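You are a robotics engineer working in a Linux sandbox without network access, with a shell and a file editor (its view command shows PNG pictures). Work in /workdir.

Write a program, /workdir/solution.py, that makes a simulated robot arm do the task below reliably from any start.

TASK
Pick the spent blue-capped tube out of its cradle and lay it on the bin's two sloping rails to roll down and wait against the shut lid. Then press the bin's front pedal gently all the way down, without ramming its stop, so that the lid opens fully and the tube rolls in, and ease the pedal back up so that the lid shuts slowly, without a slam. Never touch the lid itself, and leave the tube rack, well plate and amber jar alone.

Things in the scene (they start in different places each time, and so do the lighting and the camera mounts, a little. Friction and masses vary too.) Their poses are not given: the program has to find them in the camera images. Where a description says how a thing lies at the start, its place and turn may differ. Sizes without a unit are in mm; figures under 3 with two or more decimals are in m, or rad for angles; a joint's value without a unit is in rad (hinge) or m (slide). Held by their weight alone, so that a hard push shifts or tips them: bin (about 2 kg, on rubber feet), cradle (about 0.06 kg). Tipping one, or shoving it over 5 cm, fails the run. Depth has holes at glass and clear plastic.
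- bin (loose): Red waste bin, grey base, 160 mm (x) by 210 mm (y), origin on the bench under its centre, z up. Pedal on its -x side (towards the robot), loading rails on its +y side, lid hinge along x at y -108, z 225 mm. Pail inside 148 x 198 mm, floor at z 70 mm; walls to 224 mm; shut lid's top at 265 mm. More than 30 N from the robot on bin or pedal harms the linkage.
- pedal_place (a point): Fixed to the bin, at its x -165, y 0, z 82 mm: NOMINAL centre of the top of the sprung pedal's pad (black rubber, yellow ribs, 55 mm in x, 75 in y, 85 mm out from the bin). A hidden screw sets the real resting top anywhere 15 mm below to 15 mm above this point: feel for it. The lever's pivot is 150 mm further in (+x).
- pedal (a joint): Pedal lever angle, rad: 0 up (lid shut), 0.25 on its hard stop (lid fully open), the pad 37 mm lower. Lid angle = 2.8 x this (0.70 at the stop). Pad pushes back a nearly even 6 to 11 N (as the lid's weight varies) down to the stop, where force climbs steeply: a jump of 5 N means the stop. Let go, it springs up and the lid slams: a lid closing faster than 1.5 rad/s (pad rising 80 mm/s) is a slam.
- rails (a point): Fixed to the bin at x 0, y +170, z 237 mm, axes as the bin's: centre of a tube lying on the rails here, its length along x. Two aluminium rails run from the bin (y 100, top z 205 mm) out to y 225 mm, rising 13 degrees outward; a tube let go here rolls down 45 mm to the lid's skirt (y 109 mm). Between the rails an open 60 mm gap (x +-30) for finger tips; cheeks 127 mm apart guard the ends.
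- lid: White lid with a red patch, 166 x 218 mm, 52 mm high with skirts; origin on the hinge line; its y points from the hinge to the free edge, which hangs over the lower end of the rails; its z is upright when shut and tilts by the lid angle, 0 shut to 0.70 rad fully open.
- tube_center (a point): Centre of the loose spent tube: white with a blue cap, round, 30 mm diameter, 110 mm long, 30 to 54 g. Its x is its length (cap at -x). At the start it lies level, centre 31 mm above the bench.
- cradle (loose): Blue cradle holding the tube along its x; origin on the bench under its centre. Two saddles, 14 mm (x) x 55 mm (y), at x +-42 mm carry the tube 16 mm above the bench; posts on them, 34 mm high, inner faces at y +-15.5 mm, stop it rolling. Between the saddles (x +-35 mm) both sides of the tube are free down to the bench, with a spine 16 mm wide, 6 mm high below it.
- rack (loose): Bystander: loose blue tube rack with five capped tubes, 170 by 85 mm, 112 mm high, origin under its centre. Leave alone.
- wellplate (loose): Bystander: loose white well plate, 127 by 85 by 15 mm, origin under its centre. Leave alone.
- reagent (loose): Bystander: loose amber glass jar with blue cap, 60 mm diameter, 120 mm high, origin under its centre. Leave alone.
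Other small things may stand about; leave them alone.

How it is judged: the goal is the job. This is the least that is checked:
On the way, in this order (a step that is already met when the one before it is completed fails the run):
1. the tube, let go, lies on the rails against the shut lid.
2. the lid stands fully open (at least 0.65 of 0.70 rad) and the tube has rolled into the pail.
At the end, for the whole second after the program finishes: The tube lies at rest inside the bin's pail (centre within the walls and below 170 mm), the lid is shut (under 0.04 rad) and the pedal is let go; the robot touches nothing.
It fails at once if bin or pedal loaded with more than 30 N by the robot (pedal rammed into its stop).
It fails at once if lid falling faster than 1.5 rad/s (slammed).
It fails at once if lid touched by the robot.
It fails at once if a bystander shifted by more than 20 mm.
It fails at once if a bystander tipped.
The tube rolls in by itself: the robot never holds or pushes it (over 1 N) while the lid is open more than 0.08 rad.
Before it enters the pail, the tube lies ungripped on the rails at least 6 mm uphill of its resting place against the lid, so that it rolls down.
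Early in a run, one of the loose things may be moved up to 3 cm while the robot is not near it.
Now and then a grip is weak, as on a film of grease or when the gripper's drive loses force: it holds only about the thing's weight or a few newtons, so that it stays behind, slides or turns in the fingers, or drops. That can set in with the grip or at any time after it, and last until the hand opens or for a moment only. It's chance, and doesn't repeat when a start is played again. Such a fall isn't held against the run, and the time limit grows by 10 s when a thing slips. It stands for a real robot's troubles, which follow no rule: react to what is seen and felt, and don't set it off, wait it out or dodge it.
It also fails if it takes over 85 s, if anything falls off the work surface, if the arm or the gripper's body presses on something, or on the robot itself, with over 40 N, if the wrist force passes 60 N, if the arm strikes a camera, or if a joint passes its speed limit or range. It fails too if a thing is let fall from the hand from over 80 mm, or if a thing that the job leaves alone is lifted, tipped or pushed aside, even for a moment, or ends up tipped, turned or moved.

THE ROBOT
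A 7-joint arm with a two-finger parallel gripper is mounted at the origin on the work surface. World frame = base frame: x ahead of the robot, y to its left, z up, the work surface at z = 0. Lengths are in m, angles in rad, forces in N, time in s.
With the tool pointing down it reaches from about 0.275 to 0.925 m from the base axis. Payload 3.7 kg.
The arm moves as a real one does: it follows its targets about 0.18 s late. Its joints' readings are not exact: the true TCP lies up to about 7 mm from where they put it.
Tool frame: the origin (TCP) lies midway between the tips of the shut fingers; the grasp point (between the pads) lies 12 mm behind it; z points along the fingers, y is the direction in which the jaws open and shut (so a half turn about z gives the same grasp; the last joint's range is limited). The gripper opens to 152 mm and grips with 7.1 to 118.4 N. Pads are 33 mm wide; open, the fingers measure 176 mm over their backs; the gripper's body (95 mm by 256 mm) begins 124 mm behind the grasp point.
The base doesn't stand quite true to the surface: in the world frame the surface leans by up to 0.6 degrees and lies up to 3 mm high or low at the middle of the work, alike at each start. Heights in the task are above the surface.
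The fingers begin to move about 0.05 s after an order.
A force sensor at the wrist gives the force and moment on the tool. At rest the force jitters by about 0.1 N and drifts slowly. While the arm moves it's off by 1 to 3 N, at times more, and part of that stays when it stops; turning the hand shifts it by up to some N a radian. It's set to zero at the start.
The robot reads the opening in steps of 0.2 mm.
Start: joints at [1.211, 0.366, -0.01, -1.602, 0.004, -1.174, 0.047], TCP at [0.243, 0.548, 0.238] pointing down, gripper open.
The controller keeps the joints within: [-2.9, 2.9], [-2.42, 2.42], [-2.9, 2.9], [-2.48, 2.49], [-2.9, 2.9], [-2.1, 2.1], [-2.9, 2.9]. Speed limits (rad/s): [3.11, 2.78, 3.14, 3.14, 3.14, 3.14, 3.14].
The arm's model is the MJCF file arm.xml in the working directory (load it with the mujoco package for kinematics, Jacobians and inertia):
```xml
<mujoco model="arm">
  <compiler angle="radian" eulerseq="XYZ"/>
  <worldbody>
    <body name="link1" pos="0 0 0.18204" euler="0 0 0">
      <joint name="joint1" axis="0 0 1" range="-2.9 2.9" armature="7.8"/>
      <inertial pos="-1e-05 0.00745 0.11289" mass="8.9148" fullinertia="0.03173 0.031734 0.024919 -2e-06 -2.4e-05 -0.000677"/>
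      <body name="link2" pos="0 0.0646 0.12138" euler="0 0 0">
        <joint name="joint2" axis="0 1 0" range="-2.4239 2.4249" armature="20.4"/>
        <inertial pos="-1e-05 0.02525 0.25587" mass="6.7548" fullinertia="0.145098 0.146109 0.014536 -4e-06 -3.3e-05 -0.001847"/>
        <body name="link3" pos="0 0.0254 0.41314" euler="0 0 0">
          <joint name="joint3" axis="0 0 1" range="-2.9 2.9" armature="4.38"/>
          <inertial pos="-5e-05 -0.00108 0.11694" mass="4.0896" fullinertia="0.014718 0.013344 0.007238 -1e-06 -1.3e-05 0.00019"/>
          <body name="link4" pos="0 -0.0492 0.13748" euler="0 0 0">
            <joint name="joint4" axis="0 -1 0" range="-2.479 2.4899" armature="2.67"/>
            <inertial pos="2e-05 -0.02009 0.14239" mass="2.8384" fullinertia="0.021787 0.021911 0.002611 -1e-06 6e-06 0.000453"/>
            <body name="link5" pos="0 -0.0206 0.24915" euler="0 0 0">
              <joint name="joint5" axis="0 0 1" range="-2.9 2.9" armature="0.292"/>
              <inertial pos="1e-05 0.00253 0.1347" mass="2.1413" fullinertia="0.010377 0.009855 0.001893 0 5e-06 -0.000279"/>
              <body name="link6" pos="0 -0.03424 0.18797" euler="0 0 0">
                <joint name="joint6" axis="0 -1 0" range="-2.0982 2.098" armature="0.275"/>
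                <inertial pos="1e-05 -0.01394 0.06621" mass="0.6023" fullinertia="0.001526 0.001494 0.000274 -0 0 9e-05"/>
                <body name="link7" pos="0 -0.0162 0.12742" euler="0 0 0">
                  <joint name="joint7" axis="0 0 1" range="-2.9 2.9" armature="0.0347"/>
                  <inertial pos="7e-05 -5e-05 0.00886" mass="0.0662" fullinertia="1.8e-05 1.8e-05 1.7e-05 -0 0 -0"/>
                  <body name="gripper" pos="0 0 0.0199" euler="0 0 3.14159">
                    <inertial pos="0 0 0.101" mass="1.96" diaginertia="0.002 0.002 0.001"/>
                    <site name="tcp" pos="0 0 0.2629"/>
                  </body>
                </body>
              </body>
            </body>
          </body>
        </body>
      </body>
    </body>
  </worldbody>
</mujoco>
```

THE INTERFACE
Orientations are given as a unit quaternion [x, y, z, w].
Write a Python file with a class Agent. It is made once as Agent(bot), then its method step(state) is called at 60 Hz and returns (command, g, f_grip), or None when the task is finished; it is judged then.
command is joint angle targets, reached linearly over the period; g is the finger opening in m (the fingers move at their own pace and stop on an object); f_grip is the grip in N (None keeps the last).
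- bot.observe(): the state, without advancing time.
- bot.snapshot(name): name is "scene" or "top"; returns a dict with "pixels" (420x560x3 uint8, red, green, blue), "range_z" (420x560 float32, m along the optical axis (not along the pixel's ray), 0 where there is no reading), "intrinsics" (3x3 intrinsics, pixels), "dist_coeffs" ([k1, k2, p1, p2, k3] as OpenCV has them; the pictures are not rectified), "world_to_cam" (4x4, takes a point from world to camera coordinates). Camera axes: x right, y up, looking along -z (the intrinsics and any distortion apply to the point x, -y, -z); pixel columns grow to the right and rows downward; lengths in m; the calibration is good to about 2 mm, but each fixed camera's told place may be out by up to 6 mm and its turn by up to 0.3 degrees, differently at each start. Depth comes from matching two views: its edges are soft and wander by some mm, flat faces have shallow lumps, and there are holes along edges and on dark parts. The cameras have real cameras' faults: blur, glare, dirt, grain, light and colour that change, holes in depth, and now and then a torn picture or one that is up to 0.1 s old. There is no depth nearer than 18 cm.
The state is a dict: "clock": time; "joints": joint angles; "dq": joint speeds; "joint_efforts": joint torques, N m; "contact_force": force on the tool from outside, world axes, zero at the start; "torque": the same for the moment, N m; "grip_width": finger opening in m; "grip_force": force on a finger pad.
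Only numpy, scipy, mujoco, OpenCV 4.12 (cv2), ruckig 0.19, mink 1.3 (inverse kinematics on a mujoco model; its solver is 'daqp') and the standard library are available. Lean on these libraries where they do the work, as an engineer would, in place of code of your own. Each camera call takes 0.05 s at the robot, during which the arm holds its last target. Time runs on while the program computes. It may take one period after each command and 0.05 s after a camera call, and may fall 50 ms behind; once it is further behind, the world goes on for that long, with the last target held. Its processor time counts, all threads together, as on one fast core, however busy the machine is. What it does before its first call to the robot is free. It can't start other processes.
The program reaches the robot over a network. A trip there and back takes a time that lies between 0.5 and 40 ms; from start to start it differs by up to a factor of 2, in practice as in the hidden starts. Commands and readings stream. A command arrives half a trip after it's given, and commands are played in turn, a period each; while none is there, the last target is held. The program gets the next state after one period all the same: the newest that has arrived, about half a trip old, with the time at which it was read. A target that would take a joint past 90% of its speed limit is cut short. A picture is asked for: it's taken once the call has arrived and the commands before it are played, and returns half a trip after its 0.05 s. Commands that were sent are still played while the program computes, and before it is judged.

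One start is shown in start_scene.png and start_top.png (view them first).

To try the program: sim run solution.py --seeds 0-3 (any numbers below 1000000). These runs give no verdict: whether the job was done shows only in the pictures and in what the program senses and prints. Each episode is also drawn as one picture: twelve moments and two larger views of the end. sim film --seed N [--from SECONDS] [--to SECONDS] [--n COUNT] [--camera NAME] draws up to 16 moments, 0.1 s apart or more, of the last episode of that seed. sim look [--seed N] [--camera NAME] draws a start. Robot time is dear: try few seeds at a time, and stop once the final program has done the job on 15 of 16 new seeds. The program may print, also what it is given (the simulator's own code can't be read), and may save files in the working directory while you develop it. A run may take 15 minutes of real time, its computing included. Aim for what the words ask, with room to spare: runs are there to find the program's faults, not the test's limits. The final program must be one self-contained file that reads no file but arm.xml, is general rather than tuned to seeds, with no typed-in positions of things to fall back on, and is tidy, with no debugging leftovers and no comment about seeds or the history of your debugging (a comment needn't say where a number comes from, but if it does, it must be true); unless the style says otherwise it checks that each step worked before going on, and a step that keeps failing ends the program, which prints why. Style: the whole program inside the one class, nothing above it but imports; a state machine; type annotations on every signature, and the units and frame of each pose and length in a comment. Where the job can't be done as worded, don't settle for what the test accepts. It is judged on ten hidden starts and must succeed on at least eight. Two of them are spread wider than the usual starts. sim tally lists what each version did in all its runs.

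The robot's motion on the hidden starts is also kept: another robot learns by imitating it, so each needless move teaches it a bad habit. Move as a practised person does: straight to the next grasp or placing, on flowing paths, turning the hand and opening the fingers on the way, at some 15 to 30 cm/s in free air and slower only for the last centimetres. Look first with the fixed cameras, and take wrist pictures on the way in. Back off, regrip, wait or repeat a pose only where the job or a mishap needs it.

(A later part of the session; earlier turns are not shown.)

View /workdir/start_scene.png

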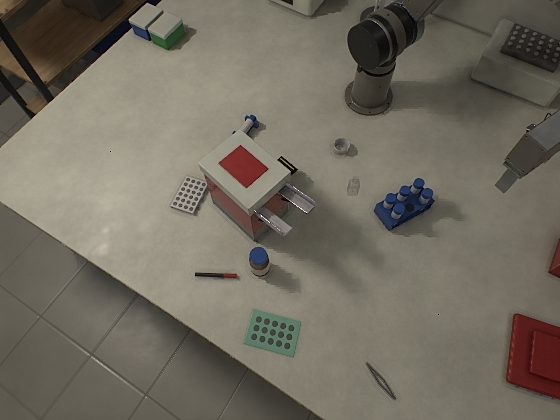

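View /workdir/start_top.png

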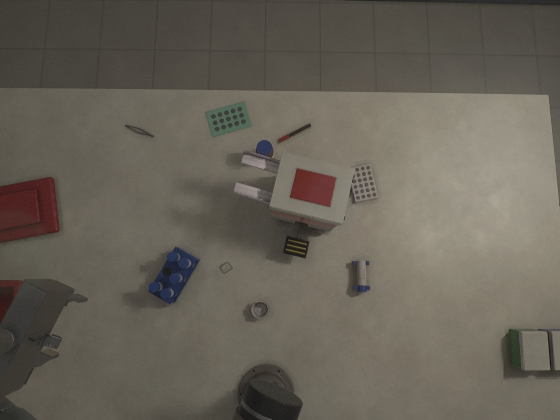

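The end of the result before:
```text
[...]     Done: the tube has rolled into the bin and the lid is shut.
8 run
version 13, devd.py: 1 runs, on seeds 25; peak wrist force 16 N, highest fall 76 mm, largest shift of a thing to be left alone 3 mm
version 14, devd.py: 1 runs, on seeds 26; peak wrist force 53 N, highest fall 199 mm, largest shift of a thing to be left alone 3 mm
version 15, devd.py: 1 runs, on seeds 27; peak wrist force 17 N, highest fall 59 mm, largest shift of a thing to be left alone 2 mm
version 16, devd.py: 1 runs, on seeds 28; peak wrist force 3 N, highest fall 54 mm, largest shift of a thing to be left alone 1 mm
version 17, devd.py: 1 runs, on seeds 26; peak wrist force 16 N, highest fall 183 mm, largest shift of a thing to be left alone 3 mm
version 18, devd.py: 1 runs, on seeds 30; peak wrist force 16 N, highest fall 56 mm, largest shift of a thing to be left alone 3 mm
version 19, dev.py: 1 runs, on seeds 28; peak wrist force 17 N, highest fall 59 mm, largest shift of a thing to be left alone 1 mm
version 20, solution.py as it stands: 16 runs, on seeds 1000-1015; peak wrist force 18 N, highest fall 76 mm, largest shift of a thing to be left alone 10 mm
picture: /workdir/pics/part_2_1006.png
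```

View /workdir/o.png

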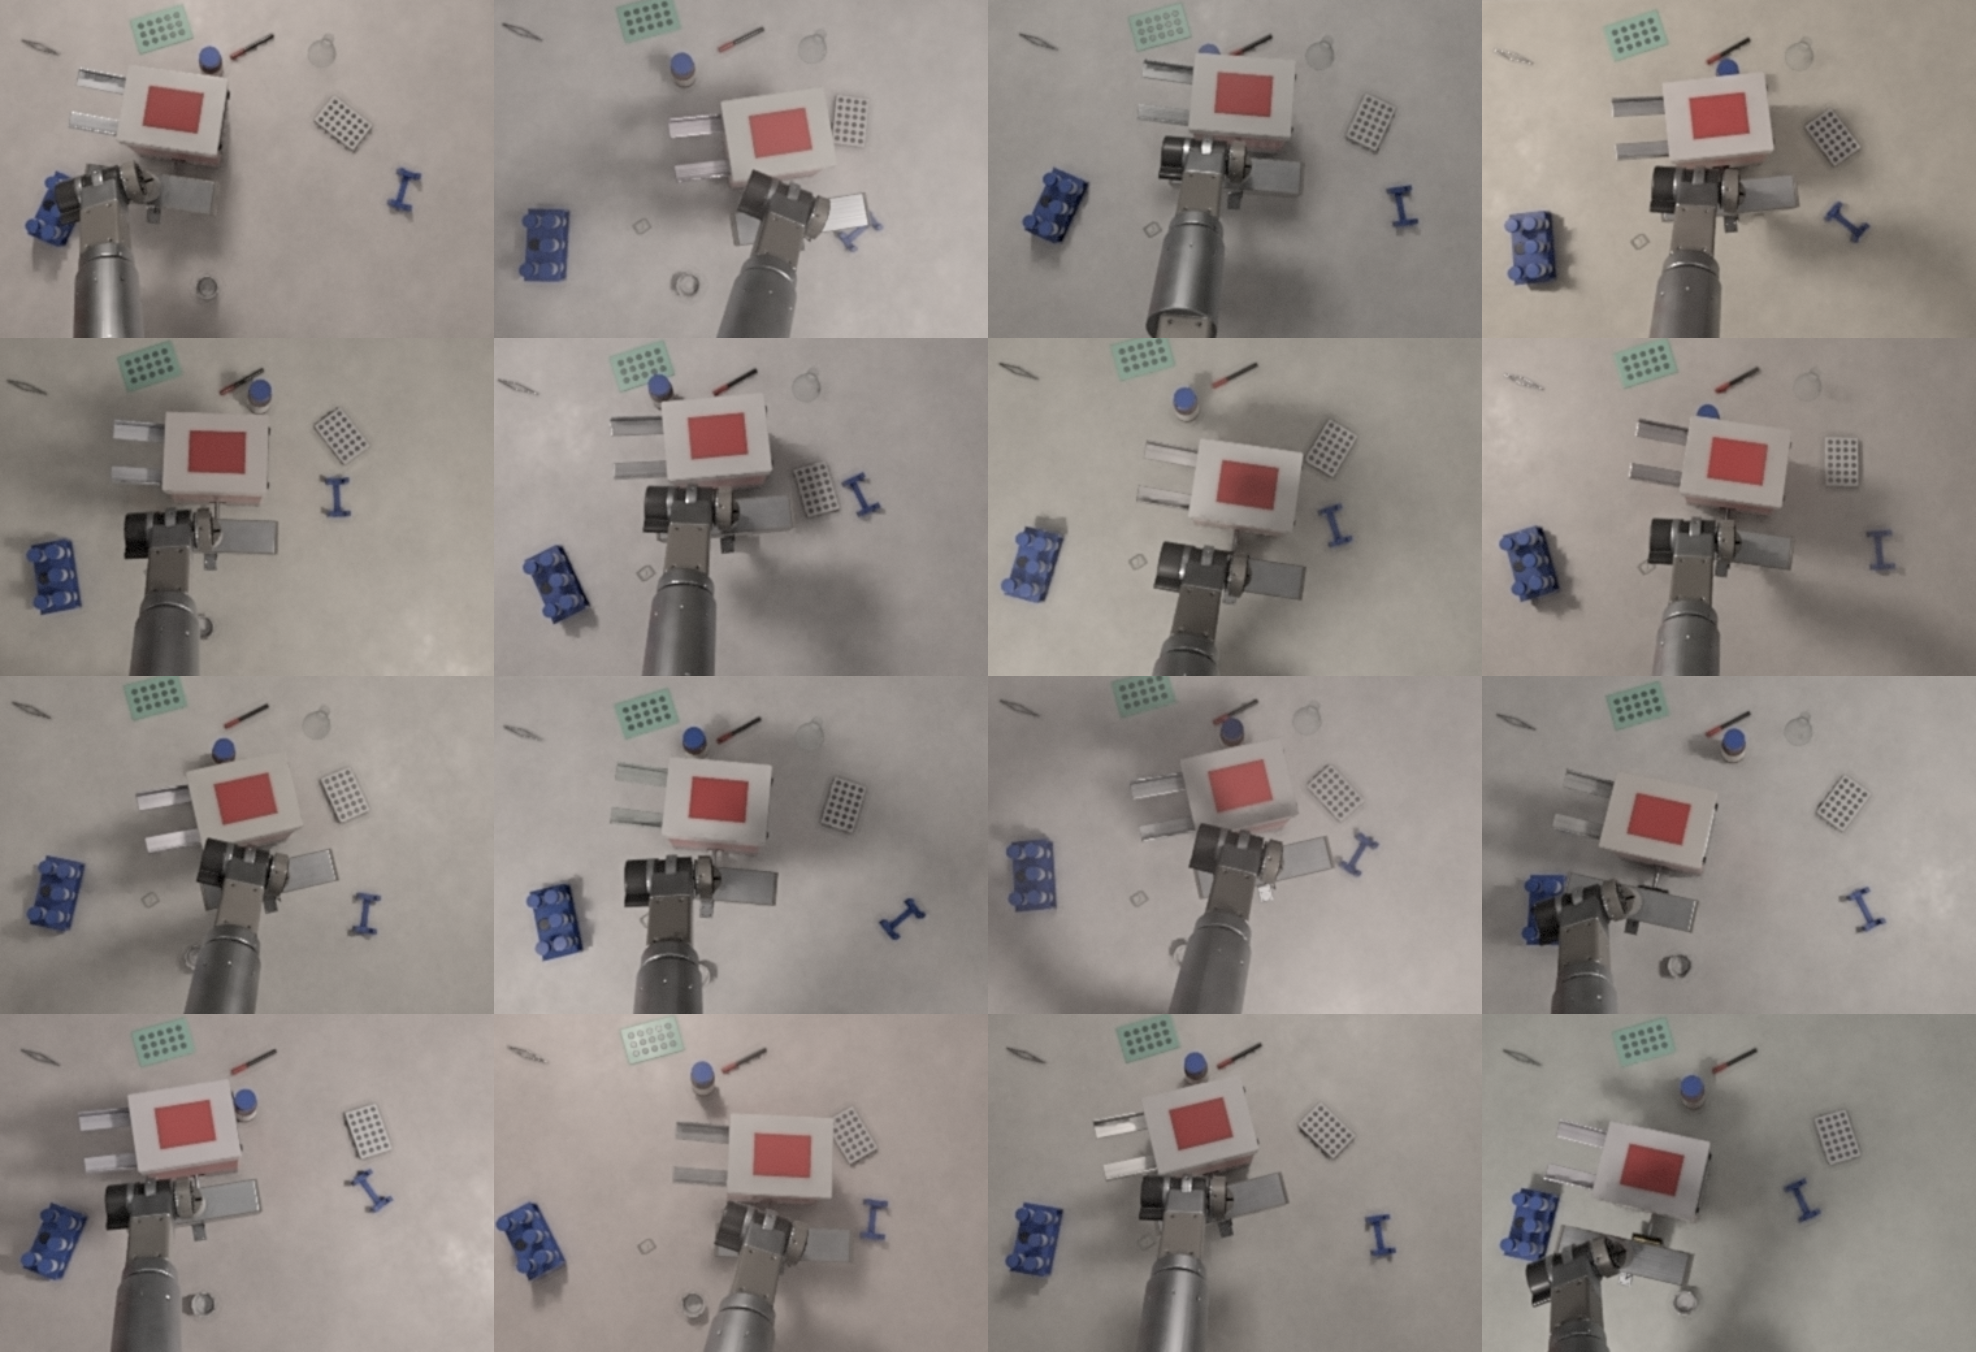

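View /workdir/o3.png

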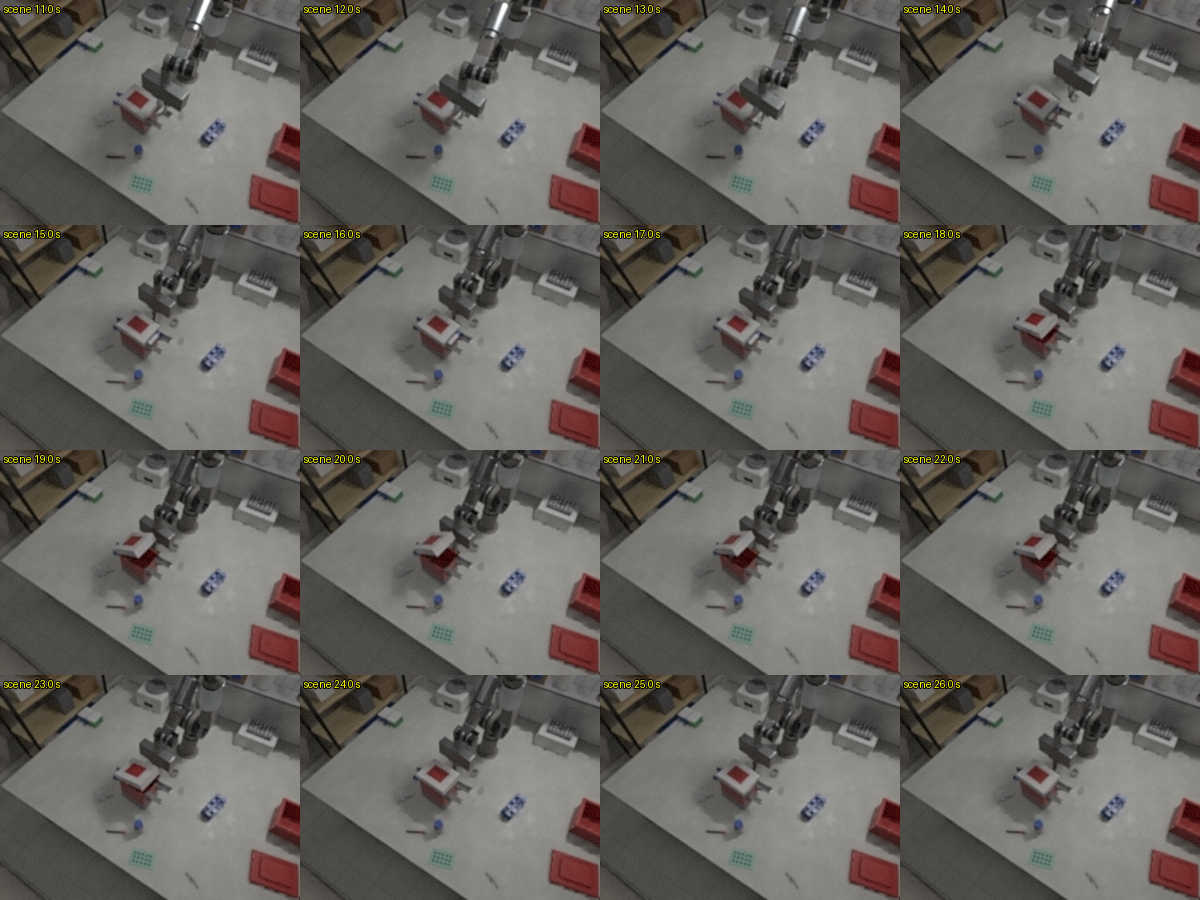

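```bash
cd /workdir; sim tally; sim film --seed 1013 --from 6.3 --to 14 --n 16 --camera scene; cp $(ls -t pics/part* | head -1) o3.png
```

View /workdir/o3.png

```text
versions 1-8: 38 runs
version 9, dev22.py: 1 runs, on seeds 22; peak wrist force 2 N, highest fall 153 mm, largest shift of a thing to be left alone 2 mm
version 10, dev23.py: 1 runs, on seeds 23; peak wrist force 16 N, highest fall 146 mm, largest shift of a thing to be left alone 29 mm
version 11, dev24.py: 1 runs, on seeds 24; peak wrist force 3 N, highest fall 204 mm, largest shift of a thing to be left alone 4 mm
version 12, devd.py: 1 runs, on seeds 22; peak wrist force 2 N, highest fall 169 mm, largest shift of a thing to be left alone 3 mm
version 13, devd.py: 1 runs, on seeds 25; peak wrist force 16 N, highest fall 76 mm, largest shift of a thing to be left alone 3 mm
version 14, devd.py: 1 runs, on seeds 26; peak wrist force 53 N, highest fall 199 mm, largest shift of a thing to be left alone 3 mm
version 15, devd.py: 1 runs, on seeds 27; peak wrist force 17 N, highest fall 59 mm, largest shift of a thing to be left alone 2 mm
version 16, devd.py: 1 runs, on seeds 28; peak wrist force 3 N, highest fall 54 mm, largest shift of a thing to be left alone 1 mm
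version 17, devd.py: 1 runs, on seeds 26; peak wrist force 16 N, highest fall 183 mm, largest shift of a thing to be left alone 3 mm
version 18, devd.py: 1 runs, on seeds 30; peak wrist force 16 N, highest fall 56 mm, largest shift of a thing to be left alone 3 mm
version 19, dev.py: 1 runs, on seeds 28; peak wrist force 17 N, highest fall 59 mm, largest shift of a thing to be left alone 1 mm
version 20, solution.py as it stands: 16 runs, on seeds 1000-1015; peak wrist force 18 N, highest fall 76 mm, largest shift of a thing to be left alone 10 mm
picture: /workdir/pics/part_3_1013.png
```

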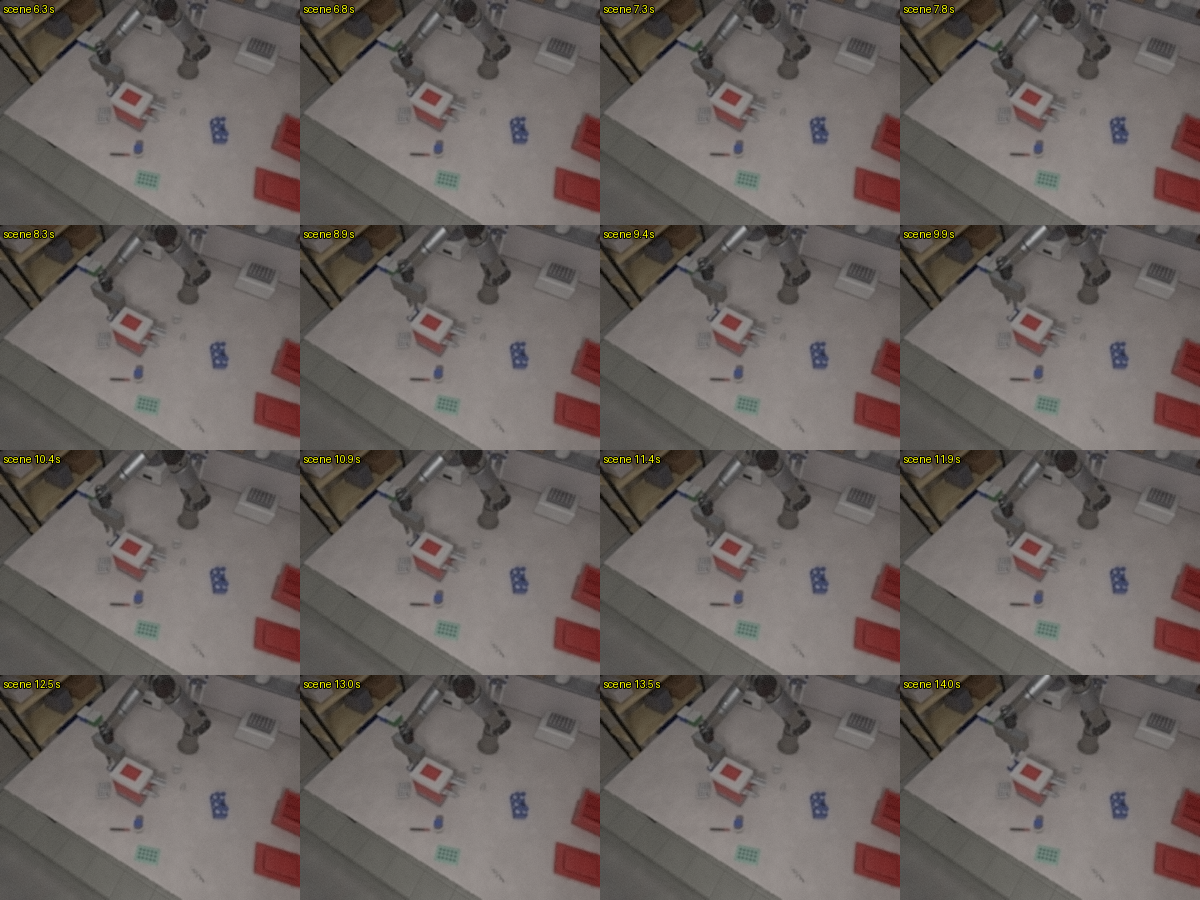

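```bash
cd /workdir; (cat solution.py; printf '\n\nBase=Agent\nclass Agent(Base):\n    def _press(s):\n        yield\n        return "done"\n') > nopress.py; sim run nopress.py --seeds 1001-1001 | head -1; sim tally | tail -2
for s in $(seq 1000 1015); do sim look --seed $s --camera top; done > looks.txt; head -2 looks.txt; python - <<'E'
import cv2,glob,numpy as np,re
fs=re.findall(r'/\S+png',open('/workdir/looks.txt').read());ims=[]
for s,f in zip(range(1000,1016),fs):
    a=cv2.imread(f);b=cv2.imread(sorted(glob.glob(f'/workdir/pics/film_*_{s}.png'),key=lambda n:int(n.split('_')[1]))[0])[675:,:600]
    a=cv2.resize(a,(600,450));g=[cv2.cvtColor(x,cv2.COLOR_BGR2GRAY).astype('f4') for x in(a,b)];g=[x/cv2.GaussianBlur(x,(0,0),25)*150 for x in g]
    ims.append(cv2.resize(np.clip(np.dstack([g[1],g[1],g[0]]),0,255).astype('u1')[110:340,130:500],None,fx=1.5,fy=1.5,interpolation=cv2.INTER_CUBIC))
cv2.imwrite('/workdir/o.png',np.vstack([np.hstack(ims[i:i+4]) for i in range(0,16,4)]))
E
```

View /workdir/o.png

```text
seed 1001: ran (17.37 s, 0.3 s of it while the program computed)
version 20, solution.py as it stands: 16 runs, on seeds 1000-1015; peak wrist force 18 N, highest fall 76 mm, largest shift of a thing to be left alone 10 mm
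version 21, nopress.py: 1 runs, on seeds 1001; peak wrist force 6 N, highest fall 0 mm, largest shift of a thing to be left alone 1 mm
picture: /workdir/pics/look_2.png
picture: /workdir/pics/look_3.png
```

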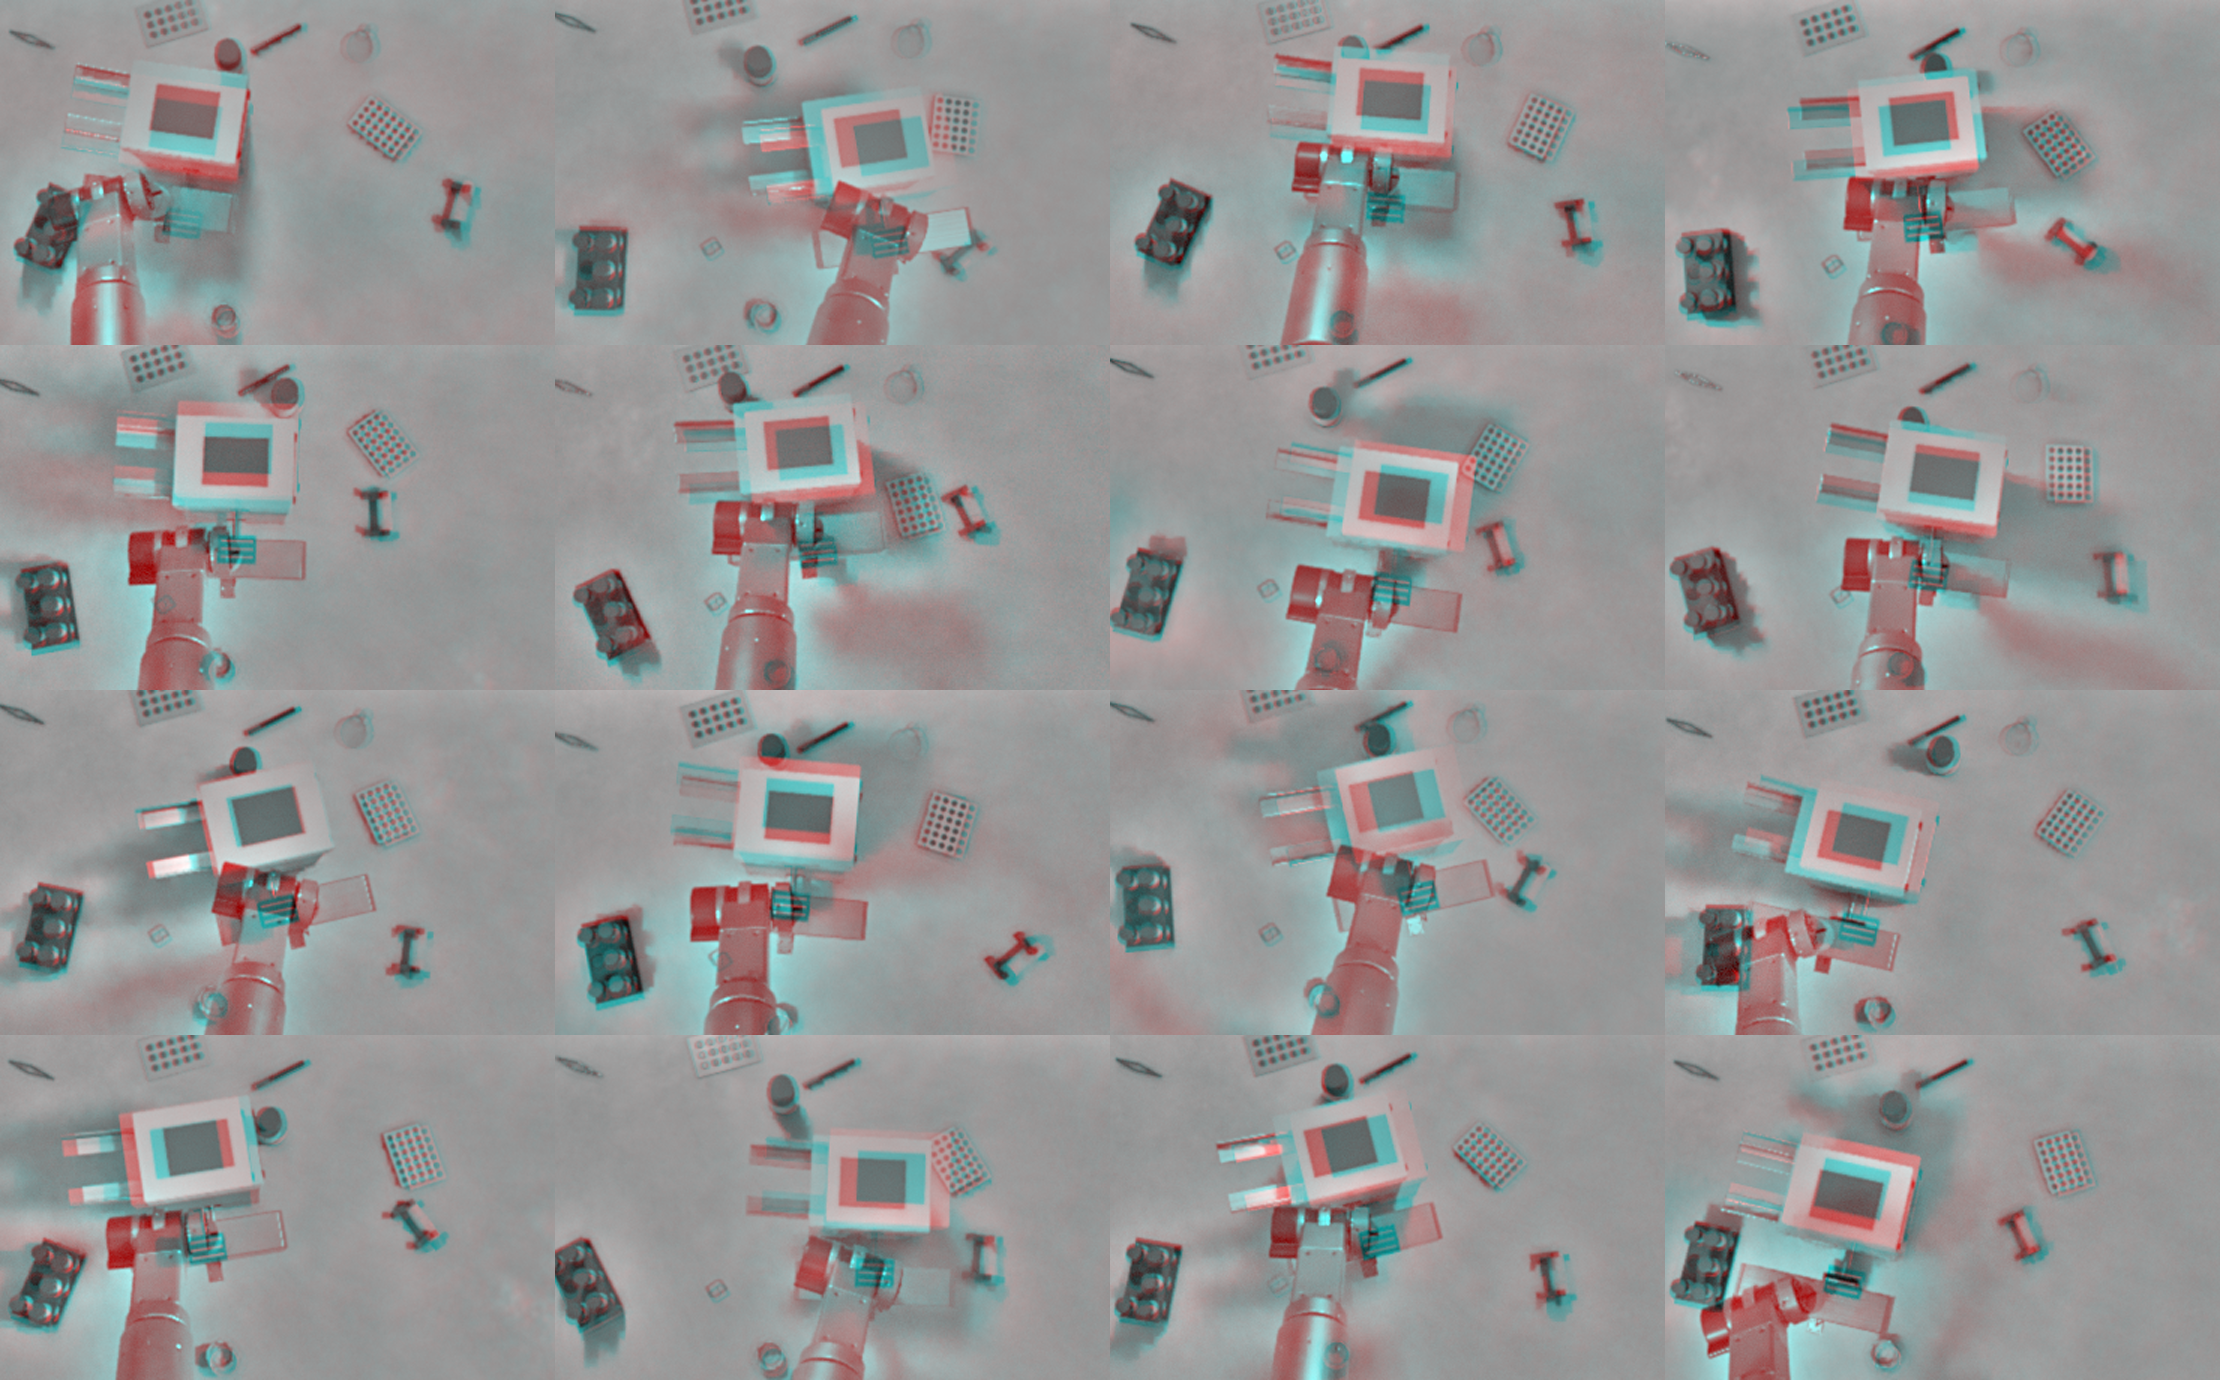

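```bash
cd /workdir; cat > sh.py <<'E'
import cv2,glob,numpy as np,re
fs=re.findall(r'/\S+png',open('/workdir/looks.txt').read());ims=[]
for s,f in zip(range(1000,1016),fs):
    a=cv2.resize(cv2.imread(f),(600,450),interpolation=cv2.INTER_CUBIC);b=cv2.imread(sorted(glob.glob(f'/workdir/pics/film_*_{s}.png'),key=lambda n:int(n.split('_')[1]))[0])[675:,:600]
    def blue(x): x=x.astype('f4');return (x[...,0]-x[...,2])/(x[...,0]+x[...,2]+10)
    B=blue(b);m=(B>np.median(B)+.15).astype('u1');m[:,:350]=0;m[:,520:]=0;m[:190]=0
    y,x=np.nonzero(m);cy,cx=int(np.median(y)),int(np.median(x))
    g=[cv2.cvtColor(v,cv2.COLOR_BGR2GRAY).astype('f4') for v in(a,b)];g=[v/cv2.GaussianBlur(v,(0,0),6) for v in g]
    out=[];
    for yy in range(100,380,20):
      for xx in range(120,480,20):
        t=g[0][yy-12:yy+12,xx-12:xx+12]
        if t.std()>.08:
            r=cv2.matchTemplate(g[1][yy-18:yy+18,xx-18:xx+18],t,cv2.TM_CCOEFF_NORMED);_,v,_,p=cv2.minMaxLoc(r)
            if v>.8 and max(abs(p[0]-6),abs(p[1]-6))>=3 and not(190<xx<370 and 135<yy<260): out.append((xx,yy,p[0]-6,p[1]-6))
    print(s,out)
    ims.append(cv2.resize(np.hstack([np.clip(v[cy-35:cy+35,cx-35:cx+35]*(140/v[cy-35:cy+35,cx-35:cx+35].mean()),0,255).astype('u1') for v in(a,b)]),None,fx=3.6,fy=3.6,interpolation=cv2.INTER_CUBIC))
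    for k in(0,252): 
        cv2.line(ims[-1],(k+126,0),(k+126,251),(0,255,255));cv2.line(ims[-1],(k,126),(k+251,126),(0,255,255))
cv2.imwrite('/workdir/o.png',np.vstack([np.hstack(ims[i:i+4]) for i in range(0,16,4)]))
E
python sh.py
```

View /workdir/o.png

```text
1000 [(380, 180, -5, -1), (400, 180, 4, 6), (380, 200, -5, -1), (400, 200, -6, -1), (400, 220, -6, -2), (460, 240, -6, -2), (140, 260, 1, -4), (420, 260, -6, -3), (140, 280, 1, -3), (160, 280, 0, -4), (140, 300, 1, -4), (160, 300, 0, -4)]
numpy/_core/fromnumeric.py:3860: RuntimeWarning: Mean of empty slice.
  return _methods._mean(a, axis=axis, dtype=dtype,
numpy/_core/_methods.py:144: RuntimeWarning: invalid value encountered in scalar divide
  ret = ret.dtype.type(ret / rcount)
Traceback (most recent call last):
  File "/workdir/sh.py", line 7, in <module>
    y,x=np.nonzero(m);cy,cx=int(np.median(y)),int(np.median(x))
                            ~~~^^^^^^^^^^^^^^
ValueError: cannot convert float NaN to integer
```

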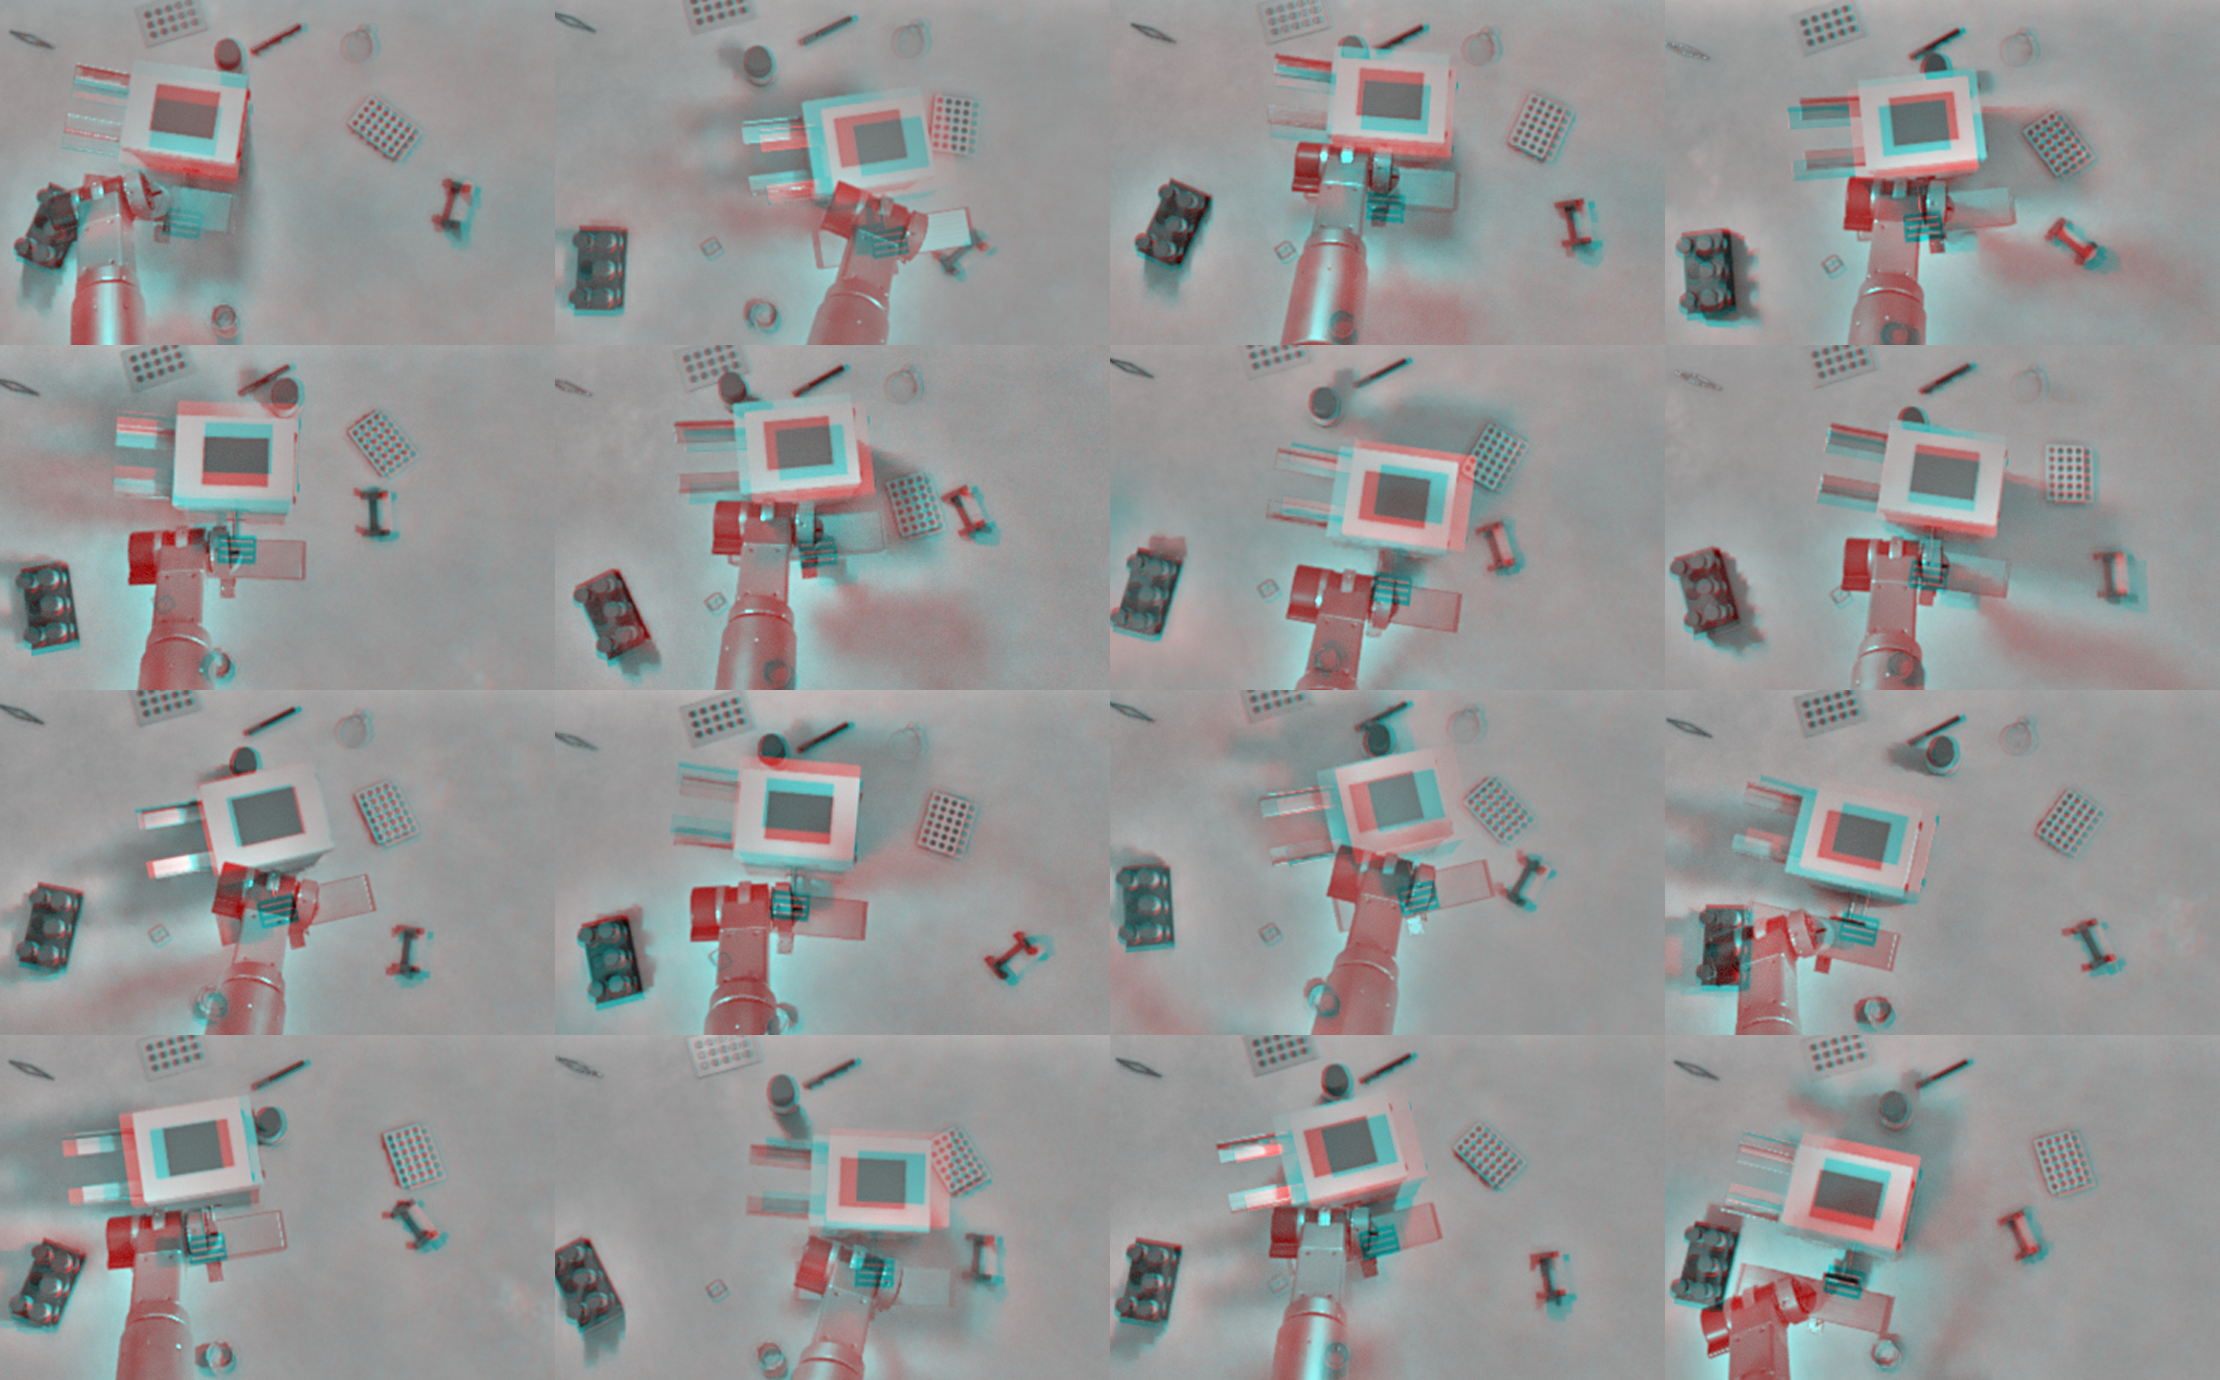

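```bash
cd /workdir; cat > sh.py <<'E'
import cv2,glob,numpy as np,re
fs=re.findall(r'/\S+png',open('/workdir/looks.txt').read());ims=[]
def norm(v): v=cv2.cvtColor(v,cv2.COLOR_BGR2GRAY).astype('f4');return v/cv2.GaussianBlur(v,(0,0),8)
def blue(x): x=x.astype('f4');x=(x[...,0]-x[...,2])/(x[...,0]+x[...,2]+10);return x-np.median(x)
for s,f in zip(range(1000,1016),fs):
    a=cv2.resize(cv2.imread(f),(600,450),interpolation=cv2.INTER_CUBIC);b=cv2.imread(sorted(glob.glob(f'/workdir/pics/film_*_{s}.png'),key=lambda n:int(n.split('_')[1]))[0])[675:,:600]
    g=[norm(a),norm(b)];P=[];Q=[]
    for yy in range(90,420,12):
      for xx in range(30,572,12):
        t=g[0][yy-14:yy+14,xx-14:xx+14]
        if t.std()>.07 and not(190<xx<380 and 135<yy<270):
            r=cv2.matchTemplate(g[1][yy-26:yy+26,xx-26:xx+26],t,cv2.TM_CCOEFF_NORMED);_,v,_,p=cv2.minMaxLoc(r)
            if v>.8: P.append((xx,yy));Q.append((xx+p[0]-12,yy+p[1]-12))
    H,inl=cv2.findHomography(np.float32(P),np.float32(Q),cv2.RANSAC,1.2);a=cv2.warpPerspective(a,H,(600,450))
    m=blue(a)>.12;m[:,:330]=0;m[:,520:]=0;m[:190]=0;y,x=np.nonzero(m);cy,cx=int(y.mean()),int(x.mean())
    A,B=[np.clip(1-blue(v)/np.percentile(blue(v)[cy-35:cy+35,cx-35:cx+35],98),0,1)*255 for v in(a,b)]
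    c=cv2.resize(np.dstack([B,B,A]).astype('u1')[cy-30:cy+30,cx-30:cx+30],(300,300),interpolation=cv2.INTER_CUBIC)
    o=np.clip(np.dstack([norm(b),norm(b),norm(a)])*150,0,255).astype('u1')[100:380,120:500]
    ims.append(np.hstack([cv2.resize(o,(407,300)),c]))
cv2.imwrite('/workdir/o.png',np.vstack([np.hstack(ims[i:i+3] if i<15 else [ims[15]]*3) for i in range(0,16,3)]))
E
python sh.py
```

View /workdir/o.png

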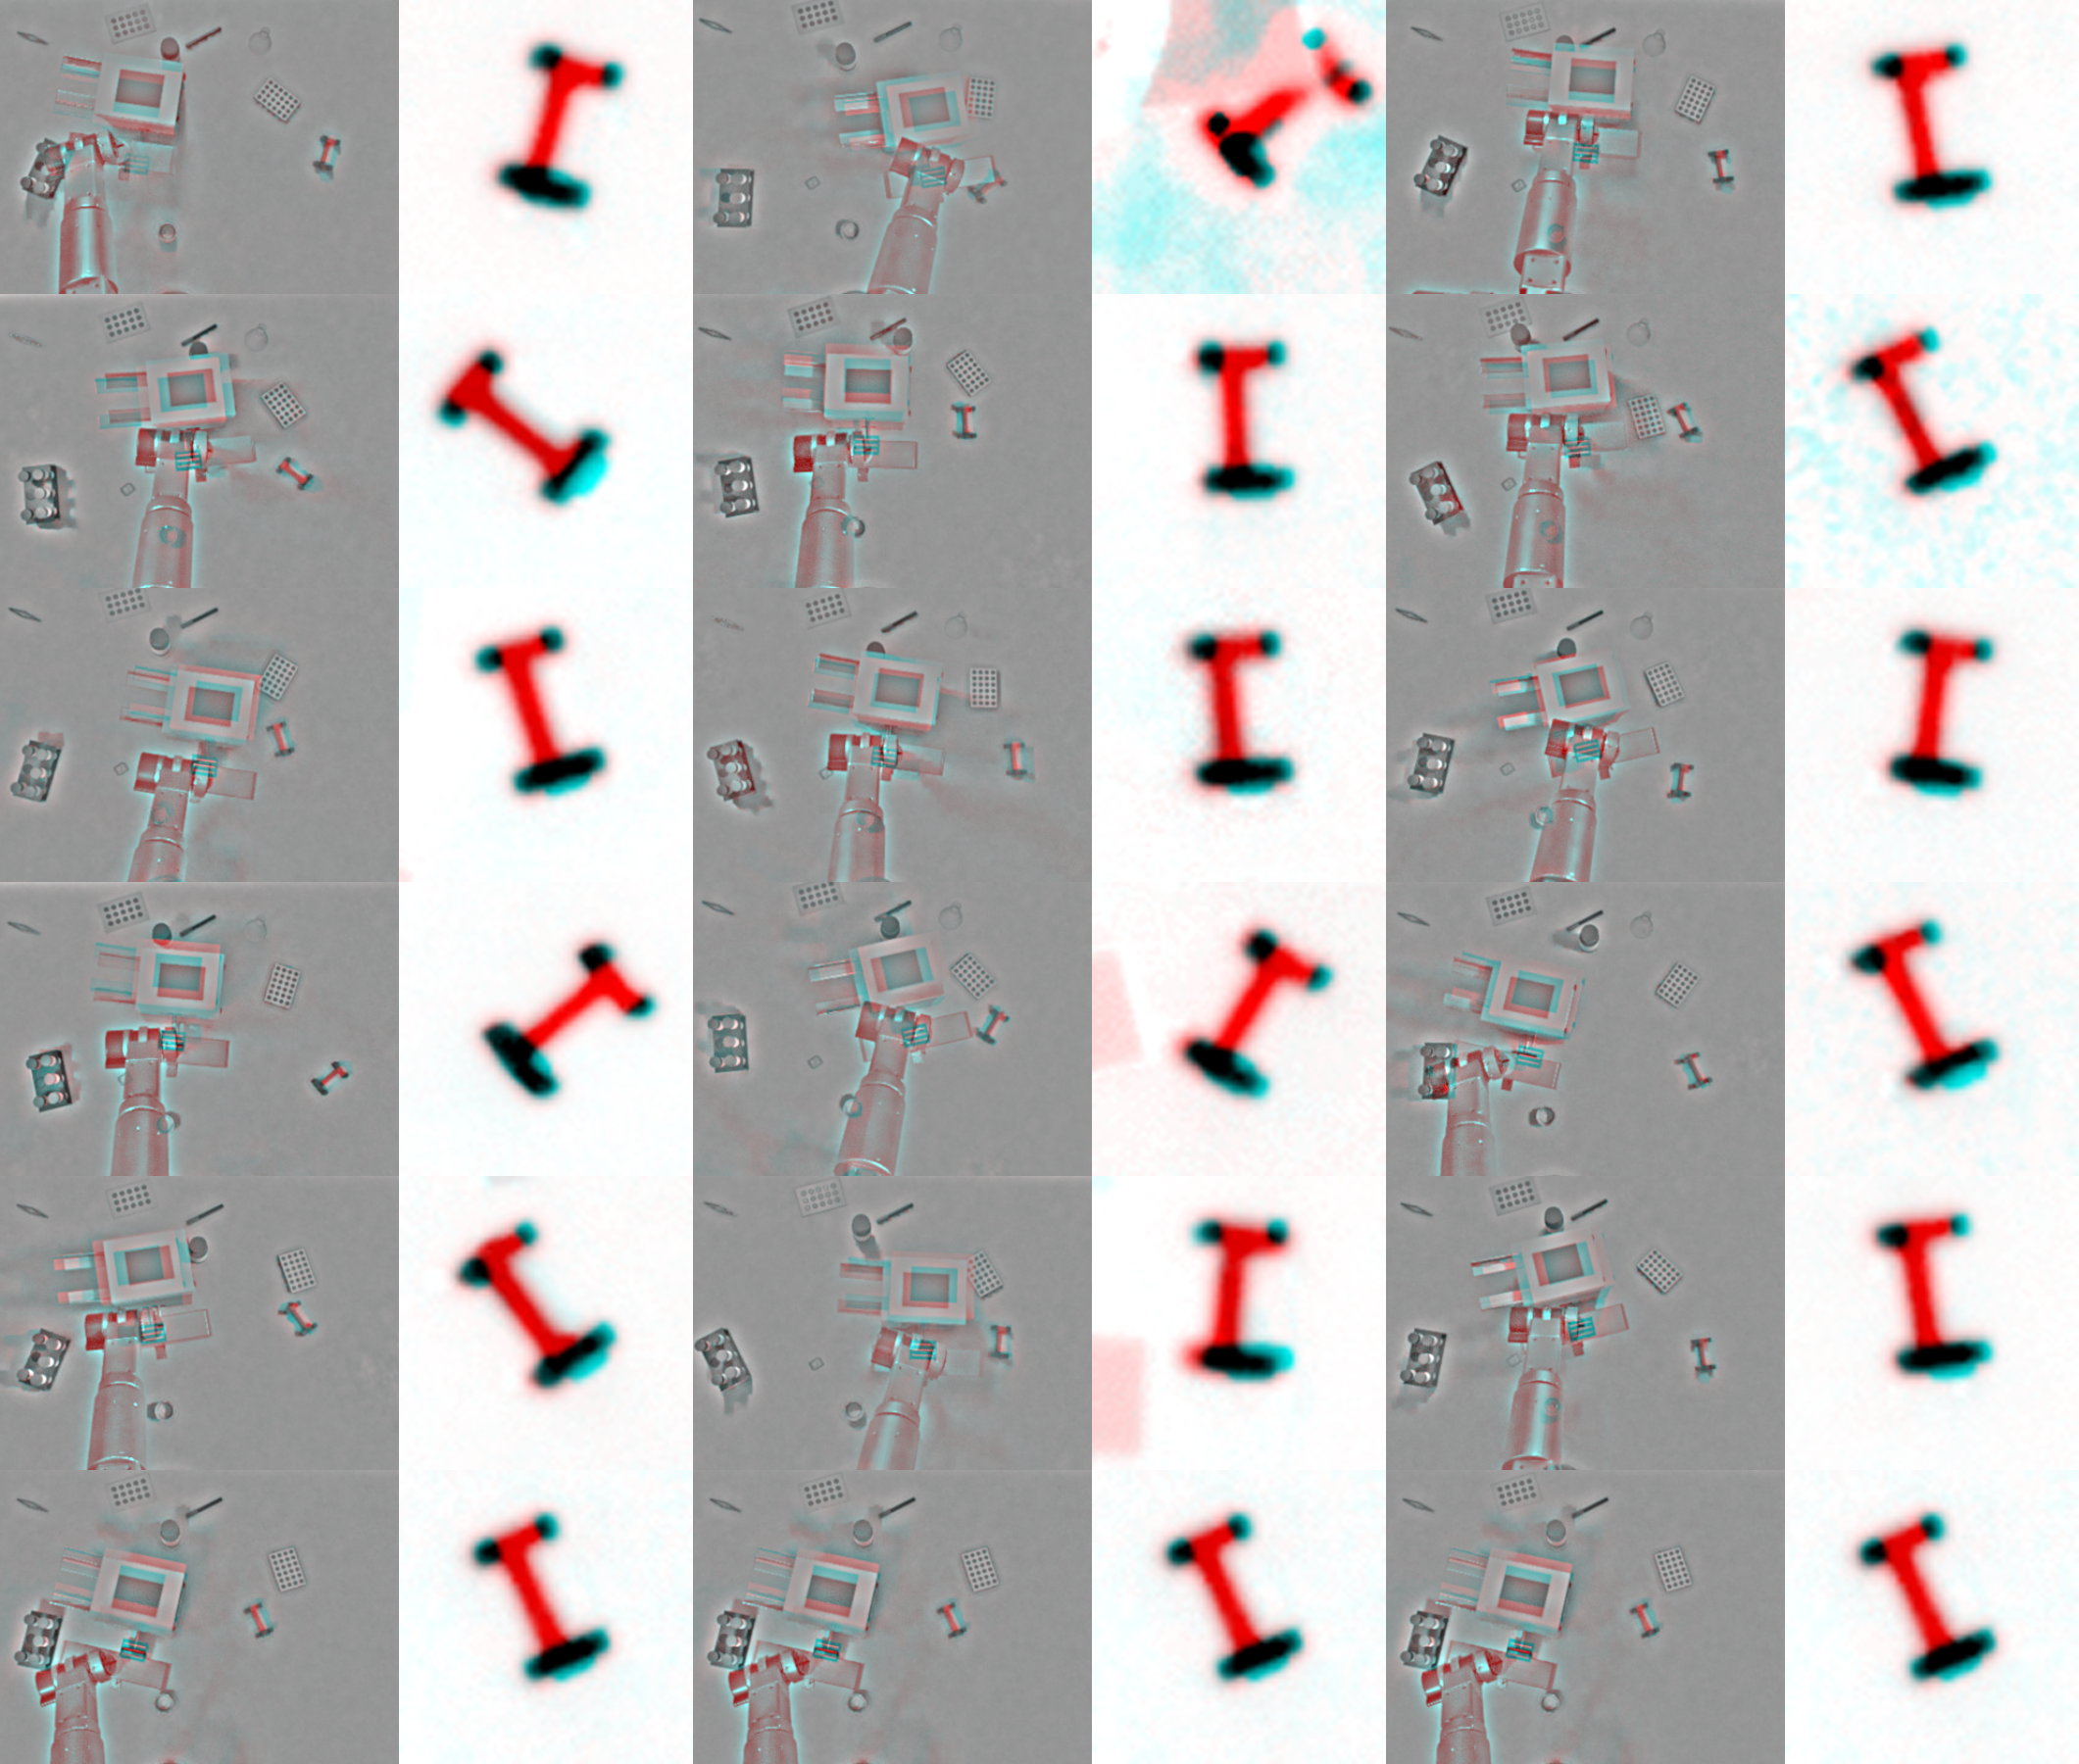

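```bash
cd /workdir; mkdir -p dev; for f in *; do case $f in solution.py|arm.xml|start_*.png|pics|dev) ;; *) mv "$f" dev/;; esac; done; ls; sim tally | grep 'as it stands'
```

```text
arm.xml
dev
pics
solution.py
start_scene.png
start_top.png
version 20, solution.py as it stands: 16 runs, on seeds 1000-1015; peak wrist force 18 N, highest fall 76 mm, largest shift of a thing to be left alone 10 mm
```

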